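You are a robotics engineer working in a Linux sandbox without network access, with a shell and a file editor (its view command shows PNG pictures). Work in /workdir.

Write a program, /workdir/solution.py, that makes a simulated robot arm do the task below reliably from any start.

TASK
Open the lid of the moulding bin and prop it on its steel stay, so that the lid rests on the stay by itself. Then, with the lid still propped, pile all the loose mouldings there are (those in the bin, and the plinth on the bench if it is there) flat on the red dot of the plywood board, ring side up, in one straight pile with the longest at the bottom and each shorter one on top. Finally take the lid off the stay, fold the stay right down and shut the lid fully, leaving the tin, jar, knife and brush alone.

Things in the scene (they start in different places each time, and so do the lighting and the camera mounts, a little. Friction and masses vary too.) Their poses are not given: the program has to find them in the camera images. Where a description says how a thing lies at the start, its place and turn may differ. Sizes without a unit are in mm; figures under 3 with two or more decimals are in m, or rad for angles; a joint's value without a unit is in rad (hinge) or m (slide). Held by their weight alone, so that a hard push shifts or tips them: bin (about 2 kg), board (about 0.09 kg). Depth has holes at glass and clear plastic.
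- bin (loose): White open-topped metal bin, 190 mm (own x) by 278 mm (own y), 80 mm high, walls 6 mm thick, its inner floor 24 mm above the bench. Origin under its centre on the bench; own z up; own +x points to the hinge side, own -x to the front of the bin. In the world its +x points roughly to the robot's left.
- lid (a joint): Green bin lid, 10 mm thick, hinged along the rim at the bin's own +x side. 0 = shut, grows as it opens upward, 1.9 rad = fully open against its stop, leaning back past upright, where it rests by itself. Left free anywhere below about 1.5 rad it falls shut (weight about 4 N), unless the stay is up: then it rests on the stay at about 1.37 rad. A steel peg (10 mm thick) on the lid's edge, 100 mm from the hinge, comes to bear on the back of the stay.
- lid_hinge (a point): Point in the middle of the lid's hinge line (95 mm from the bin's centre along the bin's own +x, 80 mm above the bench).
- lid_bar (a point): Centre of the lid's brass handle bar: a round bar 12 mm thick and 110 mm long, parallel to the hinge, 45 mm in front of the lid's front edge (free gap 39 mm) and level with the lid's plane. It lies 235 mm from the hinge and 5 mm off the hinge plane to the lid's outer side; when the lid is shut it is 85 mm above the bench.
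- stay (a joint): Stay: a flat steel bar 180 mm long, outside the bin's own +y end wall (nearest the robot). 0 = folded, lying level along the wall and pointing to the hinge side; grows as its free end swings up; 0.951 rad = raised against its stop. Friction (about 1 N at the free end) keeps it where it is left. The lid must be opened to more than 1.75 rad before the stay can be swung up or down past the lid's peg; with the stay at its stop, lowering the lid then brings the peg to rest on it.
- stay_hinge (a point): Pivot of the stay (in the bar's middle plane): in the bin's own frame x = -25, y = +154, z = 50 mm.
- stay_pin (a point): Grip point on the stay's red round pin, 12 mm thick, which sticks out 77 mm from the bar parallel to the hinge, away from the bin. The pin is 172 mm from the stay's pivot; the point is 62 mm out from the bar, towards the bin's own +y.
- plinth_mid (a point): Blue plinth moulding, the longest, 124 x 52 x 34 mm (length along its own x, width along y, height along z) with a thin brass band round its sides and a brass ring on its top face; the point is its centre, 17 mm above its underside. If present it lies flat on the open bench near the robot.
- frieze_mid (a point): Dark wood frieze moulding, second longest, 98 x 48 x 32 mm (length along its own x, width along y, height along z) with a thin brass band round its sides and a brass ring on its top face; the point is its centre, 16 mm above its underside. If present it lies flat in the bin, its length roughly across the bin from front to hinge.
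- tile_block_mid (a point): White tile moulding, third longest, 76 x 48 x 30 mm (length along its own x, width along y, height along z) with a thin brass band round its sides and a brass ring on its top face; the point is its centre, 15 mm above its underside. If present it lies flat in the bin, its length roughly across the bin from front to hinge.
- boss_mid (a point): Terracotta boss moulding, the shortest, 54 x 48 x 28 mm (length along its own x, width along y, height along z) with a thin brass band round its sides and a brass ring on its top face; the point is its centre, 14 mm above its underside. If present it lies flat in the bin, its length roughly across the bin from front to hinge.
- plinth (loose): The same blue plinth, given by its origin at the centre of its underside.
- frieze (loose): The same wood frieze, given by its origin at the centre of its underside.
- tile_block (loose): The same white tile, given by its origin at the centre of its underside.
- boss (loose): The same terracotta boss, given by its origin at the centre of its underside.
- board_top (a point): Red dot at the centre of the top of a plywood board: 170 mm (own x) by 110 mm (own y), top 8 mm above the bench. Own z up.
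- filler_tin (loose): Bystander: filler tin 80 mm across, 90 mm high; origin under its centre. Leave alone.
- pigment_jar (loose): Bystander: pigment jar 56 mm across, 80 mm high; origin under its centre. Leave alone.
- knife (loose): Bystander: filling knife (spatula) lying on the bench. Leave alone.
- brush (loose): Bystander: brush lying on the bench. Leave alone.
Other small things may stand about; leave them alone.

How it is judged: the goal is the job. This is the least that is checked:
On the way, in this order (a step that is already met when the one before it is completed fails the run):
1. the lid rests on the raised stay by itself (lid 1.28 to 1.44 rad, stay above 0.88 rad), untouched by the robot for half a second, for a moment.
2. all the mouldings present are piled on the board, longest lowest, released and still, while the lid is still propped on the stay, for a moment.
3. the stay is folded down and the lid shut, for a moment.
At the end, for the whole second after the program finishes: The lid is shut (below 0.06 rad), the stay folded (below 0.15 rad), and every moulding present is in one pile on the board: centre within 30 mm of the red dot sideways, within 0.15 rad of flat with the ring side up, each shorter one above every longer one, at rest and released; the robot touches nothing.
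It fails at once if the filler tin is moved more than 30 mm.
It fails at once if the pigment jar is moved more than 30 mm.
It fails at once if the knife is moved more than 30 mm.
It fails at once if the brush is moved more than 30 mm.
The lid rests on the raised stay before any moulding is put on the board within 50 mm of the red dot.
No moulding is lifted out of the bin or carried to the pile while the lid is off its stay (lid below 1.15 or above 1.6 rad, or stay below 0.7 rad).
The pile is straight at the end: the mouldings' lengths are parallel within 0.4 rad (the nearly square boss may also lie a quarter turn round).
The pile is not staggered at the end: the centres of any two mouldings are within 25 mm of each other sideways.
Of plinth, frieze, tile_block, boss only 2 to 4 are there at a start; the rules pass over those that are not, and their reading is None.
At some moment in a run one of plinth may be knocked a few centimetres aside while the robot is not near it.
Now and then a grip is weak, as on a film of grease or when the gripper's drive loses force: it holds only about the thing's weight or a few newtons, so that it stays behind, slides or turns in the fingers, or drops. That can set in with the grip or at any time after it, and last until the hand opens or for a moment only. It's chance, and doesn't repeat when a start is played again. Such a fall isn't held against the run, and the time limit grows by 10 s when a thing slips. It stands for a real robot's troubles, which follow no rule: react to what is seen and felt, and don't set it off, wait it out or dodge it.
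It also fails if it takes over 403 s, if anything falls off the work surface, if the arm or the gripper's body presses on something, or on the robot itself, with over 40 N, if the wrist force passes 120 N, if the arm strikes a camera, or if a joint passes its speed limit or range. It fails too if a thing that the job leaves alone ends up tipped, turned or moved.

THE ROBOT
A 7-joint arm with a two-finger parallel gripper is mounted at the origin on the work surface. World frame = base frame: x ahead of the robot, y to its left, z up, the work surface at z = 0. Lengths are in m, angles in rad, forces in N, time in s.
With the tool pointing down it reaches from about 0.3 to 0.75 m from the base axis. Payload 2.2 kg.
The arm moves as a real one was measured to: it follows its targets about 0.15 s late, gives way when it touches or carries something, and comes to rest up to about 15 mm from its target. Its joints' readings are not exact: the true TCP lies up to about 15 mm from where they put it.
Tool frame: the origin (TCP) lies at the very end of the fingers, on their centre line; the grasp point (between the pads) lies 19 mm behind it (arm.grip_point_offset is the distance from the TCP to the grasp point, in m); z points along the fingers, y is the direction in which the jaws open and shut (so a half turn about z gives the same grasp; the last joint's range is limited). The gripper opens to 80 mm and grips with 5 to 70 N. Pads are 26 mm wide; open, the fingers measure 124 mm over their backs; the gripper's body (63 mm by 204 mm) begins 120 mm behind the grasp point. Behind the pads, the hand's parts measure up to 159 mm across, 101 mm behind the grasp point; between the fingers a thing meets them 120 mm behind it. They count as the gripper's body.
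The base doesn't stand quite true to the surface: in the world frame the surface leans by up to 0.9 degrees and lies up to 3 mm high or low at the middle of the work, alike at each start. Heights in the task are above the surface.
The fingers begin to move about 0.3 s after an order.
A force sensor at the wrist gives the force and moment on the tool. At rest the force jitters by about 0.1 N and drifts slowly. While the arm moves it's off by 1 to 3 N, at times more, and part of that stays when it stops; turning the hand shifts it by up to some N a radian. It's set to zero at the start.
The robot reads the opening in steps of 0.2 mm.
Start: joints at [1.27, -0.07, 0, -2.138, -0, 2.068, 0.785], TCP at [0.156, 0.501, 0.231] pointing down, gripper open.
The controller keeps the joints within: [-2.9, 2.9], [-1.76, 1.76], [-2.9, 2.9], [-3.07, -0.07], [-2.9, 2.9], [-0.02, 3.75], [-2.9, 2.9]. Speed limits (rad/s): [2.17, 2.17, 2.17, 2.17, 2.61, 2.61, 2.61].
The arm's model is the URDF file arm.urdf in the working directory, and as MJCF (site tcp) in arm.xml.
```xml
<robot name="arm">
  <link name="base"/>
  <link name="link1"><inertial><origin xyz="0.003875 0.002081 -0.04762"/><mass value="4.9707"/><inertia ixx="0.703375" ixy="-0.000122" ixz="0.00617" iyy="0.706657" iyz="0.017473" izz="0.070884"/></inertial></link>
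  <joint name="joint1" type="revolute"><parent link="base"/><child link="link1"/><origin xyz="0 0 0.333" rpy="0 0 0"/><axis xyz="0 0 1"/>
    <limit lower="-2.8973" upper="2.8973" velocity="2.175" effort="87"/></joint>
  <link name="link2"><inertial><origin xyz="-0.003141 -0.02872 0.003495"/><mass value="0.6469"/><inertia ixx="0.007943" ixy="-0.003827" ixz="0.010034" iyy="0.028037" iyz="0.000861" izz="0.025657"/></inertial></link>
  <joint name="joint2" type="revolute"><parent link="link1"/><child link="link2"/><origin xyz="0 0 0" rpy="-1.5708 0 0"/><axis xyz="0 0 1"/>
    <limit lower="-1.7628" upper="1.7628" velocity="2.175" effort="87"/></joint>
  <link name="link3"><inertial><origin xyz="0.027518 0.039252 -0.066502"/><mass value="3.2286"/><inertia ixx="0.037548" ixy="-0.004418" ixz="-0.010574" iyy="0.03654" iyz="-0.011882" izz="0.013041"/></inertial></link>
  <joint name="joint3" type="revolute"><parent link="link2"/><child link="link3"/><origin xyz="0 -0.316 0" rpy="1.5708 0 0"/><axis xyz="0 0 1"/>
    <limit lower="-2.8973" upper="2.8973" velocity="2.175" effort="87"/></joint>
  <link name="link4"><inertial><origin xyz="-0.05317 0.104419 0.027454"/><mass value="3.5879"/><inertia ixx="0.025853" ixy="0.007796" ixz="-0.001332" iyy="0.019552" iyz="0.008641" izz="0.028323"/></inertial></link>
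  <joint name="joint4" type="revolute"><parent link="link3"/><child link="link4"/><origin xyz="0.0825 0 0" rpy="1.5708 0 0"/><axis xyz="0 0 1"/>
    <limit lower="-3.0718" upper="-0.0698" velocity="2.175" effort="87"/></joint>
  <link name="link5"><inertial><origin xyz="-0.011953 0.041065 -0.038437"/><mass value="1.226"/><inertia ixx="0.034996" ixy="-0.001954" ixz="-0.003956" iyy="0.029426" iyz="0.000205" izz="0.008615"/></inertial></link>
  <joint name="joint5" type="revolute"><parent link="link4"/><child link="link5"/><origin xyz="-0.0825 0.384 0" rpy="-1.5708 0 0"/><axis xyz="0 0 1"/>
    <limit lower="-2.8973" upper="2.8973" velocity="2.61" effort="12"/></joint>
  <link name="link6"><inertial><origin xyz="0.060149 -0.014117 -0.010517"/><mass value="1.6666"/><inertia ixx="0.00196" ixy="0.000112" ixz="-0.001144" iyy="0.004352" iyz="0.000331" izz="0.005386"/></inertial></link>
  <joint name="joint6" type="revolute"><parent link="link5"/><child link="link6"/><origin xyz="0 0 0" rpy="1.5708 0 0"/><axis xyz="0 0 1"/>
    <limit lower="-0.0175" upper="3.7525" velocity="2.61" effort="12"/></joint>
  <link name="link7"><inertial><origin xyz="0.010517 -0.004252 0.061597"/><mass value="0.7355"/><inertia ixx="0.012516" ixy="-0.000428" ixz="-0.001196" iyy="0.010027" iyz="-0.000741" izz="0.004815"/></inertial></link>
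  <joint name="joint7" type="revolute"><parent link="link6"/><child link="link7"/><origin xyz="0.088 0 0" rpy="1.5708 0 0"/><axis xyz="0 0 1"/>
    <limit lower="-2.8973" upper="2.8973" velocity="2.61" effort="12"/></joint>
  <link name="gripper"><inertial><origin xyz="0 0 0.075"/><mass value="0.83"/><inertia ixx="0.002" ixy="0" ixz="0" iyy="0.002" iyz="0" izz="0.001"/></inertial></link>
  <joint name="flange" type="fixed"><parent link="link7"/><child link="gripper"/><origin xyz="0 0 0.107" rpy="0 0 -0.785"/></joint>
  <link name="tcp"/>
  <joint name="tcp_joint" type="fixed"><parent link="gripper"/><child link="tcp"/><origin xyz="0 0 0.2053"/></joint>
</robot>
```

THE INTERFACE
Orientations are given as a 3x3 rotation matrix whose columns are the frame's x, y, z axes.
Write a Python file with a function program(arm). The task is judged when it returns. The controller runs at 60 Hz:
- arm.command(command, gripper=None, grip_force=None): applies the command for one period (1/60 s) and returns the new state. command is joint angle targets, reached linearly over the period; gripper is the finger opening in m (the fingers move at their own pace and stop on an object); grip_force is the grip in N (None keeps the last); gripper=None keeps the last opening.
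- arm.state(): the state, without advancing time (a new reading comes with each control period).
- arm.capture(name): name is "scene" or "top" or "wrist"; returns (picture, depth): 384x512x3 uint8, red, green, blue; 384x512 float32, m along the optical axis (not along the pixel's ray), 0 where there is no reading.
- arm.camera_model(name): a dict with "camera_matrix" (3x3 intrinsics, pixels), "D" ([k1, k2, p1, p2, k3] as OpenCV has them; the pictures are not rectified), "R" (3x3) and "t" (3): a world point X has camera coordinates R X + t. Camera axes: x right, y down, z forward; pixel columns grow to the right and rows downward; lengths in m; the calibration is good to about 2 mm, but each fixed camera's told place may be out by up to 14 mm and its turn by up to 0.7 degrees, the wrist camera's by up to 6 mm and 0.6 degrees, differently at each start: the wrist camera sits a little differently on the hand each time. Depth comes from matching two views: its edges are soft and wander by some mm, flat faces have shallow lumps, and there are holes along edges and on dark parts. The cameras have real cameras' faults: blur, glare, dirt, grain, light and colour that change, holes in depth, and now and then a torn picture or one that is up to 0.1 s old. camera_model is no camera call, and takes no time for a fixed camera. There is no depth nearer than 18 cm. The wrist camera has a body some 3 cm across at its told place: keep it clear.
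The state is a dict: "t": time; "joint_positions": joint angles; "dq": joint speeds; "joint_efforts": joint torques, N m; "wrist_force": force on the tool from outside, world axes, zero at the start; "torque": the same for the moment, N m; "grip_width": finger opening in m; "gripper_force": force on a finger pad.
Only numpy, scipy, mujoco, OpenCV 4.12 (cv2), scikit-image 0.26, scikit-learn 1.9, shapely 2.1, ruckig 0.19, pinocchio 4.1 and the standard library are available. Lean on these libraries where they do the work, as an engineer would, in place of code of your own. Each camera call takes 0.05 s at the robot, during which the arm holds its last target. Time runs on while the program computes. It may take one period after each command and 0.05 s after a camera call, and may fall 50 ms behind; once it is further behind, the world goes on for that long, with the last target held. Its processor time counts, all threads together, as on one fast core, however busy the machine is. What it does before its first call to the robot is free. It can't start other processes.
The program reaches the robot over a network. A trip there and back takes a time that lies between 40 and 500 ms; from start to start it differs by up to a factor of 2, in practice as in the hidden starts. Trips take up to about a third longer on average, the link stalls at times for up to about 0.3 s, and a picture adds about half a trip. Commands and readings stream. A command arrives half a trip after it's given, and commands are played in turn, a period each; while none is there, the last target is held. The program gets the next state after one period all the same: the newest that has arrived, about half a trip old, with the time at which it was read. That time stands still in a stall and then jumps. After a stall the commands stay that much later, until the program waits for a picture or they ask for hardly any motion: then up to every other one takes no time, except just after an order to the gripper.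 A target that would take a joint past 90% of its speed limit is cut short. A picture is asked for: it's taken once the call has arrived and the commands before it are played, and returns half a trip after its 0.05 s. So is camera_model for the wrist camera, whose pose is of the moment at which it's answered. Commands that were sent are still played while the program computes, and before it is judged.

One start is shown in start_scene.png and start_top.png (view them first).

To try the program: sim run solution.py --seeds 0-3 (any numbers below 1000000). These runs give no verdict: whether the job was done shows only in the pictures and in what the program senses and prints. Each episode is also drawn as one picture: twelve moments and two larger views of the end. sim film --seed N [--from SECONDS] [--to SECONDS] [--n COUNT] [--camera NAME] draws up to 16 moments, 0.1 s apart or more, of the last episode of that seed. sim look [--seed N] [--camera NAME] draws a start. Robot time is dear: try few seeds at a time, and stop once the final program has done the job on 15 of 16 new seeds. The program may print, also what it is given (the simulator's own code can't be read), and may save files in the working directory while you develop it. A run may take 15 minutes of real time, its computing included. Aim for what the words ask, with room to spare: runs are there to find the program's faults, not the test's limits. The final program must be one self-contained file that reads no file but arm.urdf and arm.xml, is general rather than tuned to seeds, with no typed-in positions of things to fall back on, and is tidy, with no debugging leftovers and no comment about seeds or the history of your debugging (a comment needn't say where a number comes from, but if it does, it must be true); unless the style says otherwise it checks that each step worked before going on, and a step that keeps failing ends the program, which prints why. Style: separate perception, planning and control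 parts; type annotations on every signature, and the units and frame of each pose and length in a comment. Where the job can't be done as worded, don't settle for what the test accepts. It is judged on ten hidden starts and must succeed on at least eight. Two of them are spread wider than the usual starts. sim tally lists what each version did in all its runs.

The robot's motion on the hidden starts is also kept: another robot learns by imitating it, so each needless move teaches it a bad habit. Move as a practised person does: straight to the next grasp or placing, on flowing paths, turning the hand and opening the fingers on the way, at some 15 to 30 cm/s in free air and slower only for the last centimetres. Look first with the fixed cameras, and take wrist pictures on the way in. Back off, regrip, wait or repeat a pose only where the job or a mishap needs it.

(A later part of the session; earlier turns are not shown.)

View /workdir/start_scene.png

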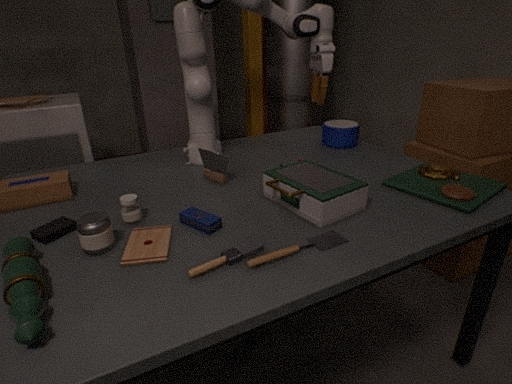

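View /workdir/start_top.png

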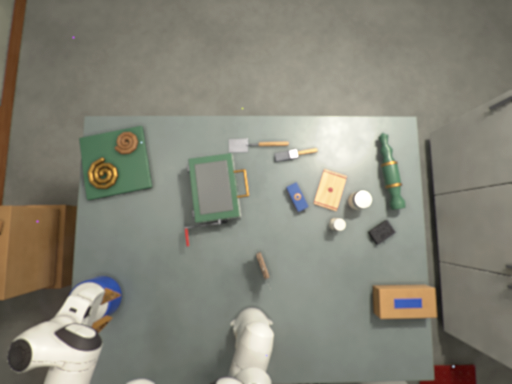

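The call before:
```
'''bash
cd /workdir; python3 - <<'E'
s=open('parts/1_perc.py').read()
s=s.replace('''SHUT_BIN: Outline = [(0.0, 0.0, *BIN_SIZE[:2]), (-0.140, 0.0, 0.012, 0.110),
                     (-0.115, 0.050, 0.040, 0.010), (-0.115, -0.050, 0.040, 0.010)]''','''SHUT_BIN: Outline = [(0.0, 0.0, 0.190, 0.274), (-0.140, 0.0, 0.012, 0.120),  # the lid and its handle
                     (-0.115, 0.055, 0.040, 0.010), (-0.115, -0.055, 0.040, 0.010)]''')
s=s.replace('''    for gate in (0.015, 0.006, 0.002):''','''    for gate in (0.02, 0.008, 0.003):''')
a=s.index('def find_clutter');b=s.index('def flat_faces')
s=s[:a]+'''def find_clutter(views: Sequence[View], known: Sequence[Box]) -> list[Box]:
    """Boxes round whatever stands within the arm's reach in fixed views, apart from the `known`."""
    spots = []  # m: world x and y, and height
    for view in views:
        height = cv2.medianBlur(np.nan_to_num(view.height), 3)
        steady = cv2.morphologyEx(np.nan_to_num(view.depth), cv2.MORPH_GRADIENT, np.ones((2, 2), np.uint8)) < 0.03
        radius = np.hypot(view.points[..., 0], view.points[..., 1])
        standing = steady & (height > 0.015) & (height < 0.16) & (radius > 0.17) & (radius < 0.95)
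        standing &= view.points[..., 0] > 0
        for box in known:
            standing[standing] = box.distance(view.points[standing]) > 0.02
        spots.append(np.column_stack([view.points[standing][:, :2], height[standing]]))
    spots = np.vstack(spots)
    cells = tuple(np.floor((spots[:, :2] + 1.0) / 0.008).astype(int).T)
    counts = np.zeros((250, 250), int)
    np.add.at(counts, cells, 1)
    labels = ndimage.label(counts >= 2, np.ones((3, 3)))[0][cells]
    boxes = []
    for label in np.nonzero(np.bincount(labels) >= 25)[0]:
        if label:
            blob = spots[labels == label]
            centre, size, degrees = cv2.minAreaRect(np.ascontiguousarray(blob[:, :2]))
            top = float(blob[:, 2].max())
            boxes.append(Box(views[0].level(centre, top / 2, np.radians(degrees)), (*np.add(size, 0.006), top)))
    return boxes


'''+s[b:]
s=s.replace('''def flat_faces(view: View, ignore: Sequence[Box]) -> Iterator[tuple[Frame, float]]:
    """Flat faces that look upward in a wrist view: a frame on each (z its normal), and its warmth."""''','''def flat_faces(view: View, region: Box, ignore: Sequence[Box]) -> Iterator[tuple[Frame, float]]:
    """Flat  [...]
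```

View /workdir/pics/a.png

```text
4 0.018 0.041 0.019 0.25 0.0
   grasp plinth [-335.  118.   16.] up [-0.02  0.    1.  ] ypr [-0.08 -0.    0.  ] open 0.074 d 9 arm [40. 40.] fing [ 7. 40.] over [0. 0.]
       0.019 0.004 1 [[-335.0, 119.0, 57.0], [-486.0, -23.0, 78.0]]
   grasp tile [-28. -75.  39.] up [0.01 0.   1.  ] ypr [-0.01  0.    0.15] open 0.056 d 1 arm [16. 25.] fing [ 3. 40.] over [0. 0.]
       0.042 0.004 1 [[-42.0, -74.0, 123.0], [-486.0, -23.0, 86.0]]
   grasp boss [-30.   1.  38.] up [0.01 0.   1.  ] ypr [-0.12  0.    0.15] open 0.056 d 1 arm [17. 25.] fing [ 1. 38.] over [0. 0.]
       0.064 0.004 1 [[-45.0, 3.0, 122.0], [-486.0, -23.0, 86.0]]
5 0.016 0.046 0.02 0.25 0.0
   grasp frieze [-29. -79.  40.] up [0.01 0.   1.  ] ypr [-0.    0.    0.15] open 0.056 d 1 arm [12. 28.] fing [ 1. 40.] over [0. 0.]
       0.035 0.004 1 [[-44.0, -78.0, 124.0], [-291.0, -27.0, 88.0]]
   grasp boss [-32.  77.  38.] up [0.01 0.   1.  ] ypr [-0.15 -0.    0.1 ] open 0.056 d 5 arm [12. 24.] fing [ 1. 35.] over [0. 0.]
       0.083 0.005 1 [[-47.0, 78.0, 117.0], [-291.0, -27.0, 84.0]]
6 0.017 0.027 0.021 0.25 0.0
   grasp plinth [-363.  122.   20.] up [-0.01 -0.01  1.  ] ypr [ 0.28  0.   -0.01] open 0.074 d 9 arm [40. 40.] fing [11. 40.] over [0. 0.]
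       0.013 0.004 1 [[-363.0, 123.0, 61.0], [-505.0, 15.0, 85.0]]
   grasp boss [-34.  74.  37.] up [-0.01  0.    1.  ] ypr [ 0.16 -0.    0.1 ] open 0.056 d -2 arm [15. 22.] fing [ 2. 40.] over [0. 0.]
       0.103 0.005 1 [[-49.0, 76.0, 124.0], [-504.0, 15.0, 96.0]]
7 0.017 0.04 0.023 0.25 0.0
   grasp plinth [-486.  191.   14.] up [-0. -0.  1.] ypr [-0.29 -0.   -0.  ] open 0.074 d 5 arm [40. 40.] fing [ 8. 40.] over [0. 0.]
       0.025 0.005 1 [[-486.0, 192.0, 59.0], [-574.0, 66.0, 82.0]]
   grasp boss [-28. -76.  38.] up [-0.02 -0.    1.  ] ypr [ 0.21 -0.    0.15] open 0.056 d 1 arm [16. 27.] fing [ 2. 39.] over [0. 0.]
       0.102 0.005 1 [[-43.0, -74.0, 122.0], [-574.0, 66.0, 86.0]]
   grasp tile [-26.  -3.  39.] up [-0.02 -0.    1.  ] ypr [ 0.14 -0.    0.15] open 0.06 d -2 arm [14. 22.] fing [ 4. 40.] over [0. 0.]
       0.048 0.005 1 [[-40.0, -2.0, 126.0], [-574.0, 66.0, 89.0]]
8 0.017 0.023 0.019 0.25 0.0
   grasp plinth [-351.   96.   15.] up [-0.01 -0.01  1.  ] ypr [-0.54  0.   -0.01] open 0.074 d 9 arm [40. 40.] fing [ 6. 40.] over [0. 0.]
       0.02 0.004 1 [[-351.0, 97.0, 56.0], [-243.0, -27.0, 79.0]]
   grasp tile [-27. -77.  39.] up [-0.01 -0.01  1.  ] ypr [ 0.02 -0.    0.21] open 0.056 d -2 arm [18. 32.] fing [ 2. 40.] over [0. 0.]
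       0.044 0.008 2 [[-41.0, -76.0, 126.0], [-112.0, -69.0, 120.0], [-244.0, -26.0, 90.0]]
9 0.016 0.037 0.019 0.25 0.0
   grasp plinth [-368.  138.   17.] up [-0.01 -0.    1.  ] ypr [-0.42  0.   -0.  ] open 0.074 d 9 arm [40. 40.] fing [ 8. 40.] over [0. 0.]
       0.018 0.003 1 [[-368.0, 138.0, 58.0], [-282.0, -21.0, 76.0]]
   grasp boss [-31. -75.  39.] up [-0.01 -0.    1.  ] ypr [0.17 0.38 0.05] open 0.056 d -2 arm [ 8. 16.] fing [ 1. 38.] over [0. 0.]
       0.079 0.006 2 [[-47.0, -74.0, 124.0], [-185.0, -47.0, 106.0], [-282.0, -20.0, 87.0]]
   grasp tile [-35.   2.  40.] up [-0.01 -0.    1.  ] ypr [0.12 0.   0.05] open 0.056 d -2 arm [ 8. 15.] fing [ 2. 40.] over [0. 0.]
       0.045 0.006 2 [[-51.0, 3.0, 125.0], [-187.0, -9.0, 106.0], [-282.0, -21.0, 87.0]]
10 0.016 0.031 0.025 0.25 0.0
   grasp plinth [-284.  200.   15.] up [-0.01  0.01  1.  ] ypr [0.36 0.   0.01] open 0.074 d 9 arm [40. 40.] fing [ 6. 40.] over [0. 0.]
       0.014 0.004 1 [[-284.0, 200.0, 56.0], [-576.0, 156.0, 76.0]]
   grasp boss [-34. -76.  37.] up [-0.01  0.    1.  ] ypr [0.09 0.   0.1 ] open 0.056 d -2 arm [12. 22.] fing [ 2. 40.] over [0. 0.]
       0.093 0.005 1 [[-49.0, -75.0, 124.0], [-576.0, 156.0, 87.0]]
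11 0.017 0.024 0.022 0.25 0.0
   grasp plinth [-260.  137.   16.] up [-0.02 -0.    1.  ] ypr [-0.02  0.   -0.  ] open 0.074 d 9 arm [40. 40.] fing [ 6. 40.] over [0. 0.]
       0.02 0.004 1 [[-260.0, 137.0, 57.0], [-232.0, -93.0, 77.0]]
   grasp tile [-33.   2.  40.] up [-0.01 -0.01  1.  ] ypr [ 0.02 -0.    0.09] open 0.056 d -2 arm [13. 21.] fing [ 3. 40.] over [0. 0.]
       0.052 0.007 2 [[-48.0, 3.0, 126.0], [-160.0, -45.0, 107.0], [-232.0, -93.0, 88.0]]
12 0.015 0.029 0.024 0.25 0.0
   grasp plinth [-299.   94.   16.] up [-0.01  0.01  1.  ] ypr [0.16 0.   0.01] open 0.074 d 9 arm [40. 40.] fing [ 7. 40.] over [0. 0.]
       0.014 0.004 1 [[-299.0, 94.0, 57.0], [-443.0, -9.0, 79.0]]
   grasp boss [-32.  79.  38.] up [-0.01  0.    1.  ] ypr [0.02 0.   0.1 ] open 0.056 d 5 arm [12. 19.] fing [ 1. 35.] over [0. 0.]
       0.08 0.005 1 [[-46.0, 80.0, 117.0], [-443.0, -9.0, 83.0]]
13 0.016 0.028 0.019 0.25 0.0
   grasp plinth [-373.  190.   14.] up [-0.  0.  1.] ypr [-0.08  0.    0.  ] open 0.074 d 5 arm [40. 40.] fing [ 8. 40.] over [0. 0.]
       0.018 0.004 1 [[-373.0, 190.0, 59.0], [-413.0, 32.0, 81.0]]
   grasp frieze [-32.  79.  41.] up [-0.01 -0.    1.  ] ypr [0.13 0.   0.1 ] open 0.056 d 9 arm [14. 22.] fing [ 0. 33.] over [0. 0.]
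       0.05 0.005 1 [[-48.0, 79.0, 115.0], [-413.0, 32.0, 77.0]]
14 0.016 0.024 0.023 0.25 0.0
   grasp plinth [-273.  204.   20.] up [-0.01 -0.01  1.  ] ypr [-0.25 -0.   -0.01] open 0.074 d 9 arm [40. 40.] fing [10. 40.] over [0. 0.]
       0.024 0.004 1 [[-273.0, 205.0, 61.0], [-234.0, 17.0, 81.0]]
   grasp tile [-33.  77.  38.] up [-0.01  0.    1.  ] ypr [0.05 0.   0.1 ] open 0.056 d -2 arm [13. 22.] fing [ 3. 40.] over [0. 0.]
       0.055 0.006 2 [[-48.0, 78.0, 125.0], [-161.0, 47.0, 109.0], [-234.0, 17.0, 92.0]]
15 0.018 0.026 0.02 0.25 0.0
   grasp plinth [-241.  134.   16.] up [-0.02  0.01  1.  ] ypr [0.29 0.   0.01] open 0.074 d 9 arm [40. 40.] fing [ 7. 40.] over [0. 0.]
       0.012 0.004 1 [[-241.0, 135.0, 57.0], [-387.0, 40.0, 79.0]]
   grasp tile [-25.   0.  38.] up [-0.02  0.    1.  ] ypr [0.03 0.   0.15] open 0.056 d 5 arm [14. 21.] fing [ 3. 38.] over [0. 0.]
       0.042 0.004 1 [[-39.0, 2.0, 119.0], [-387.0, 40.0, 83.0]]
```

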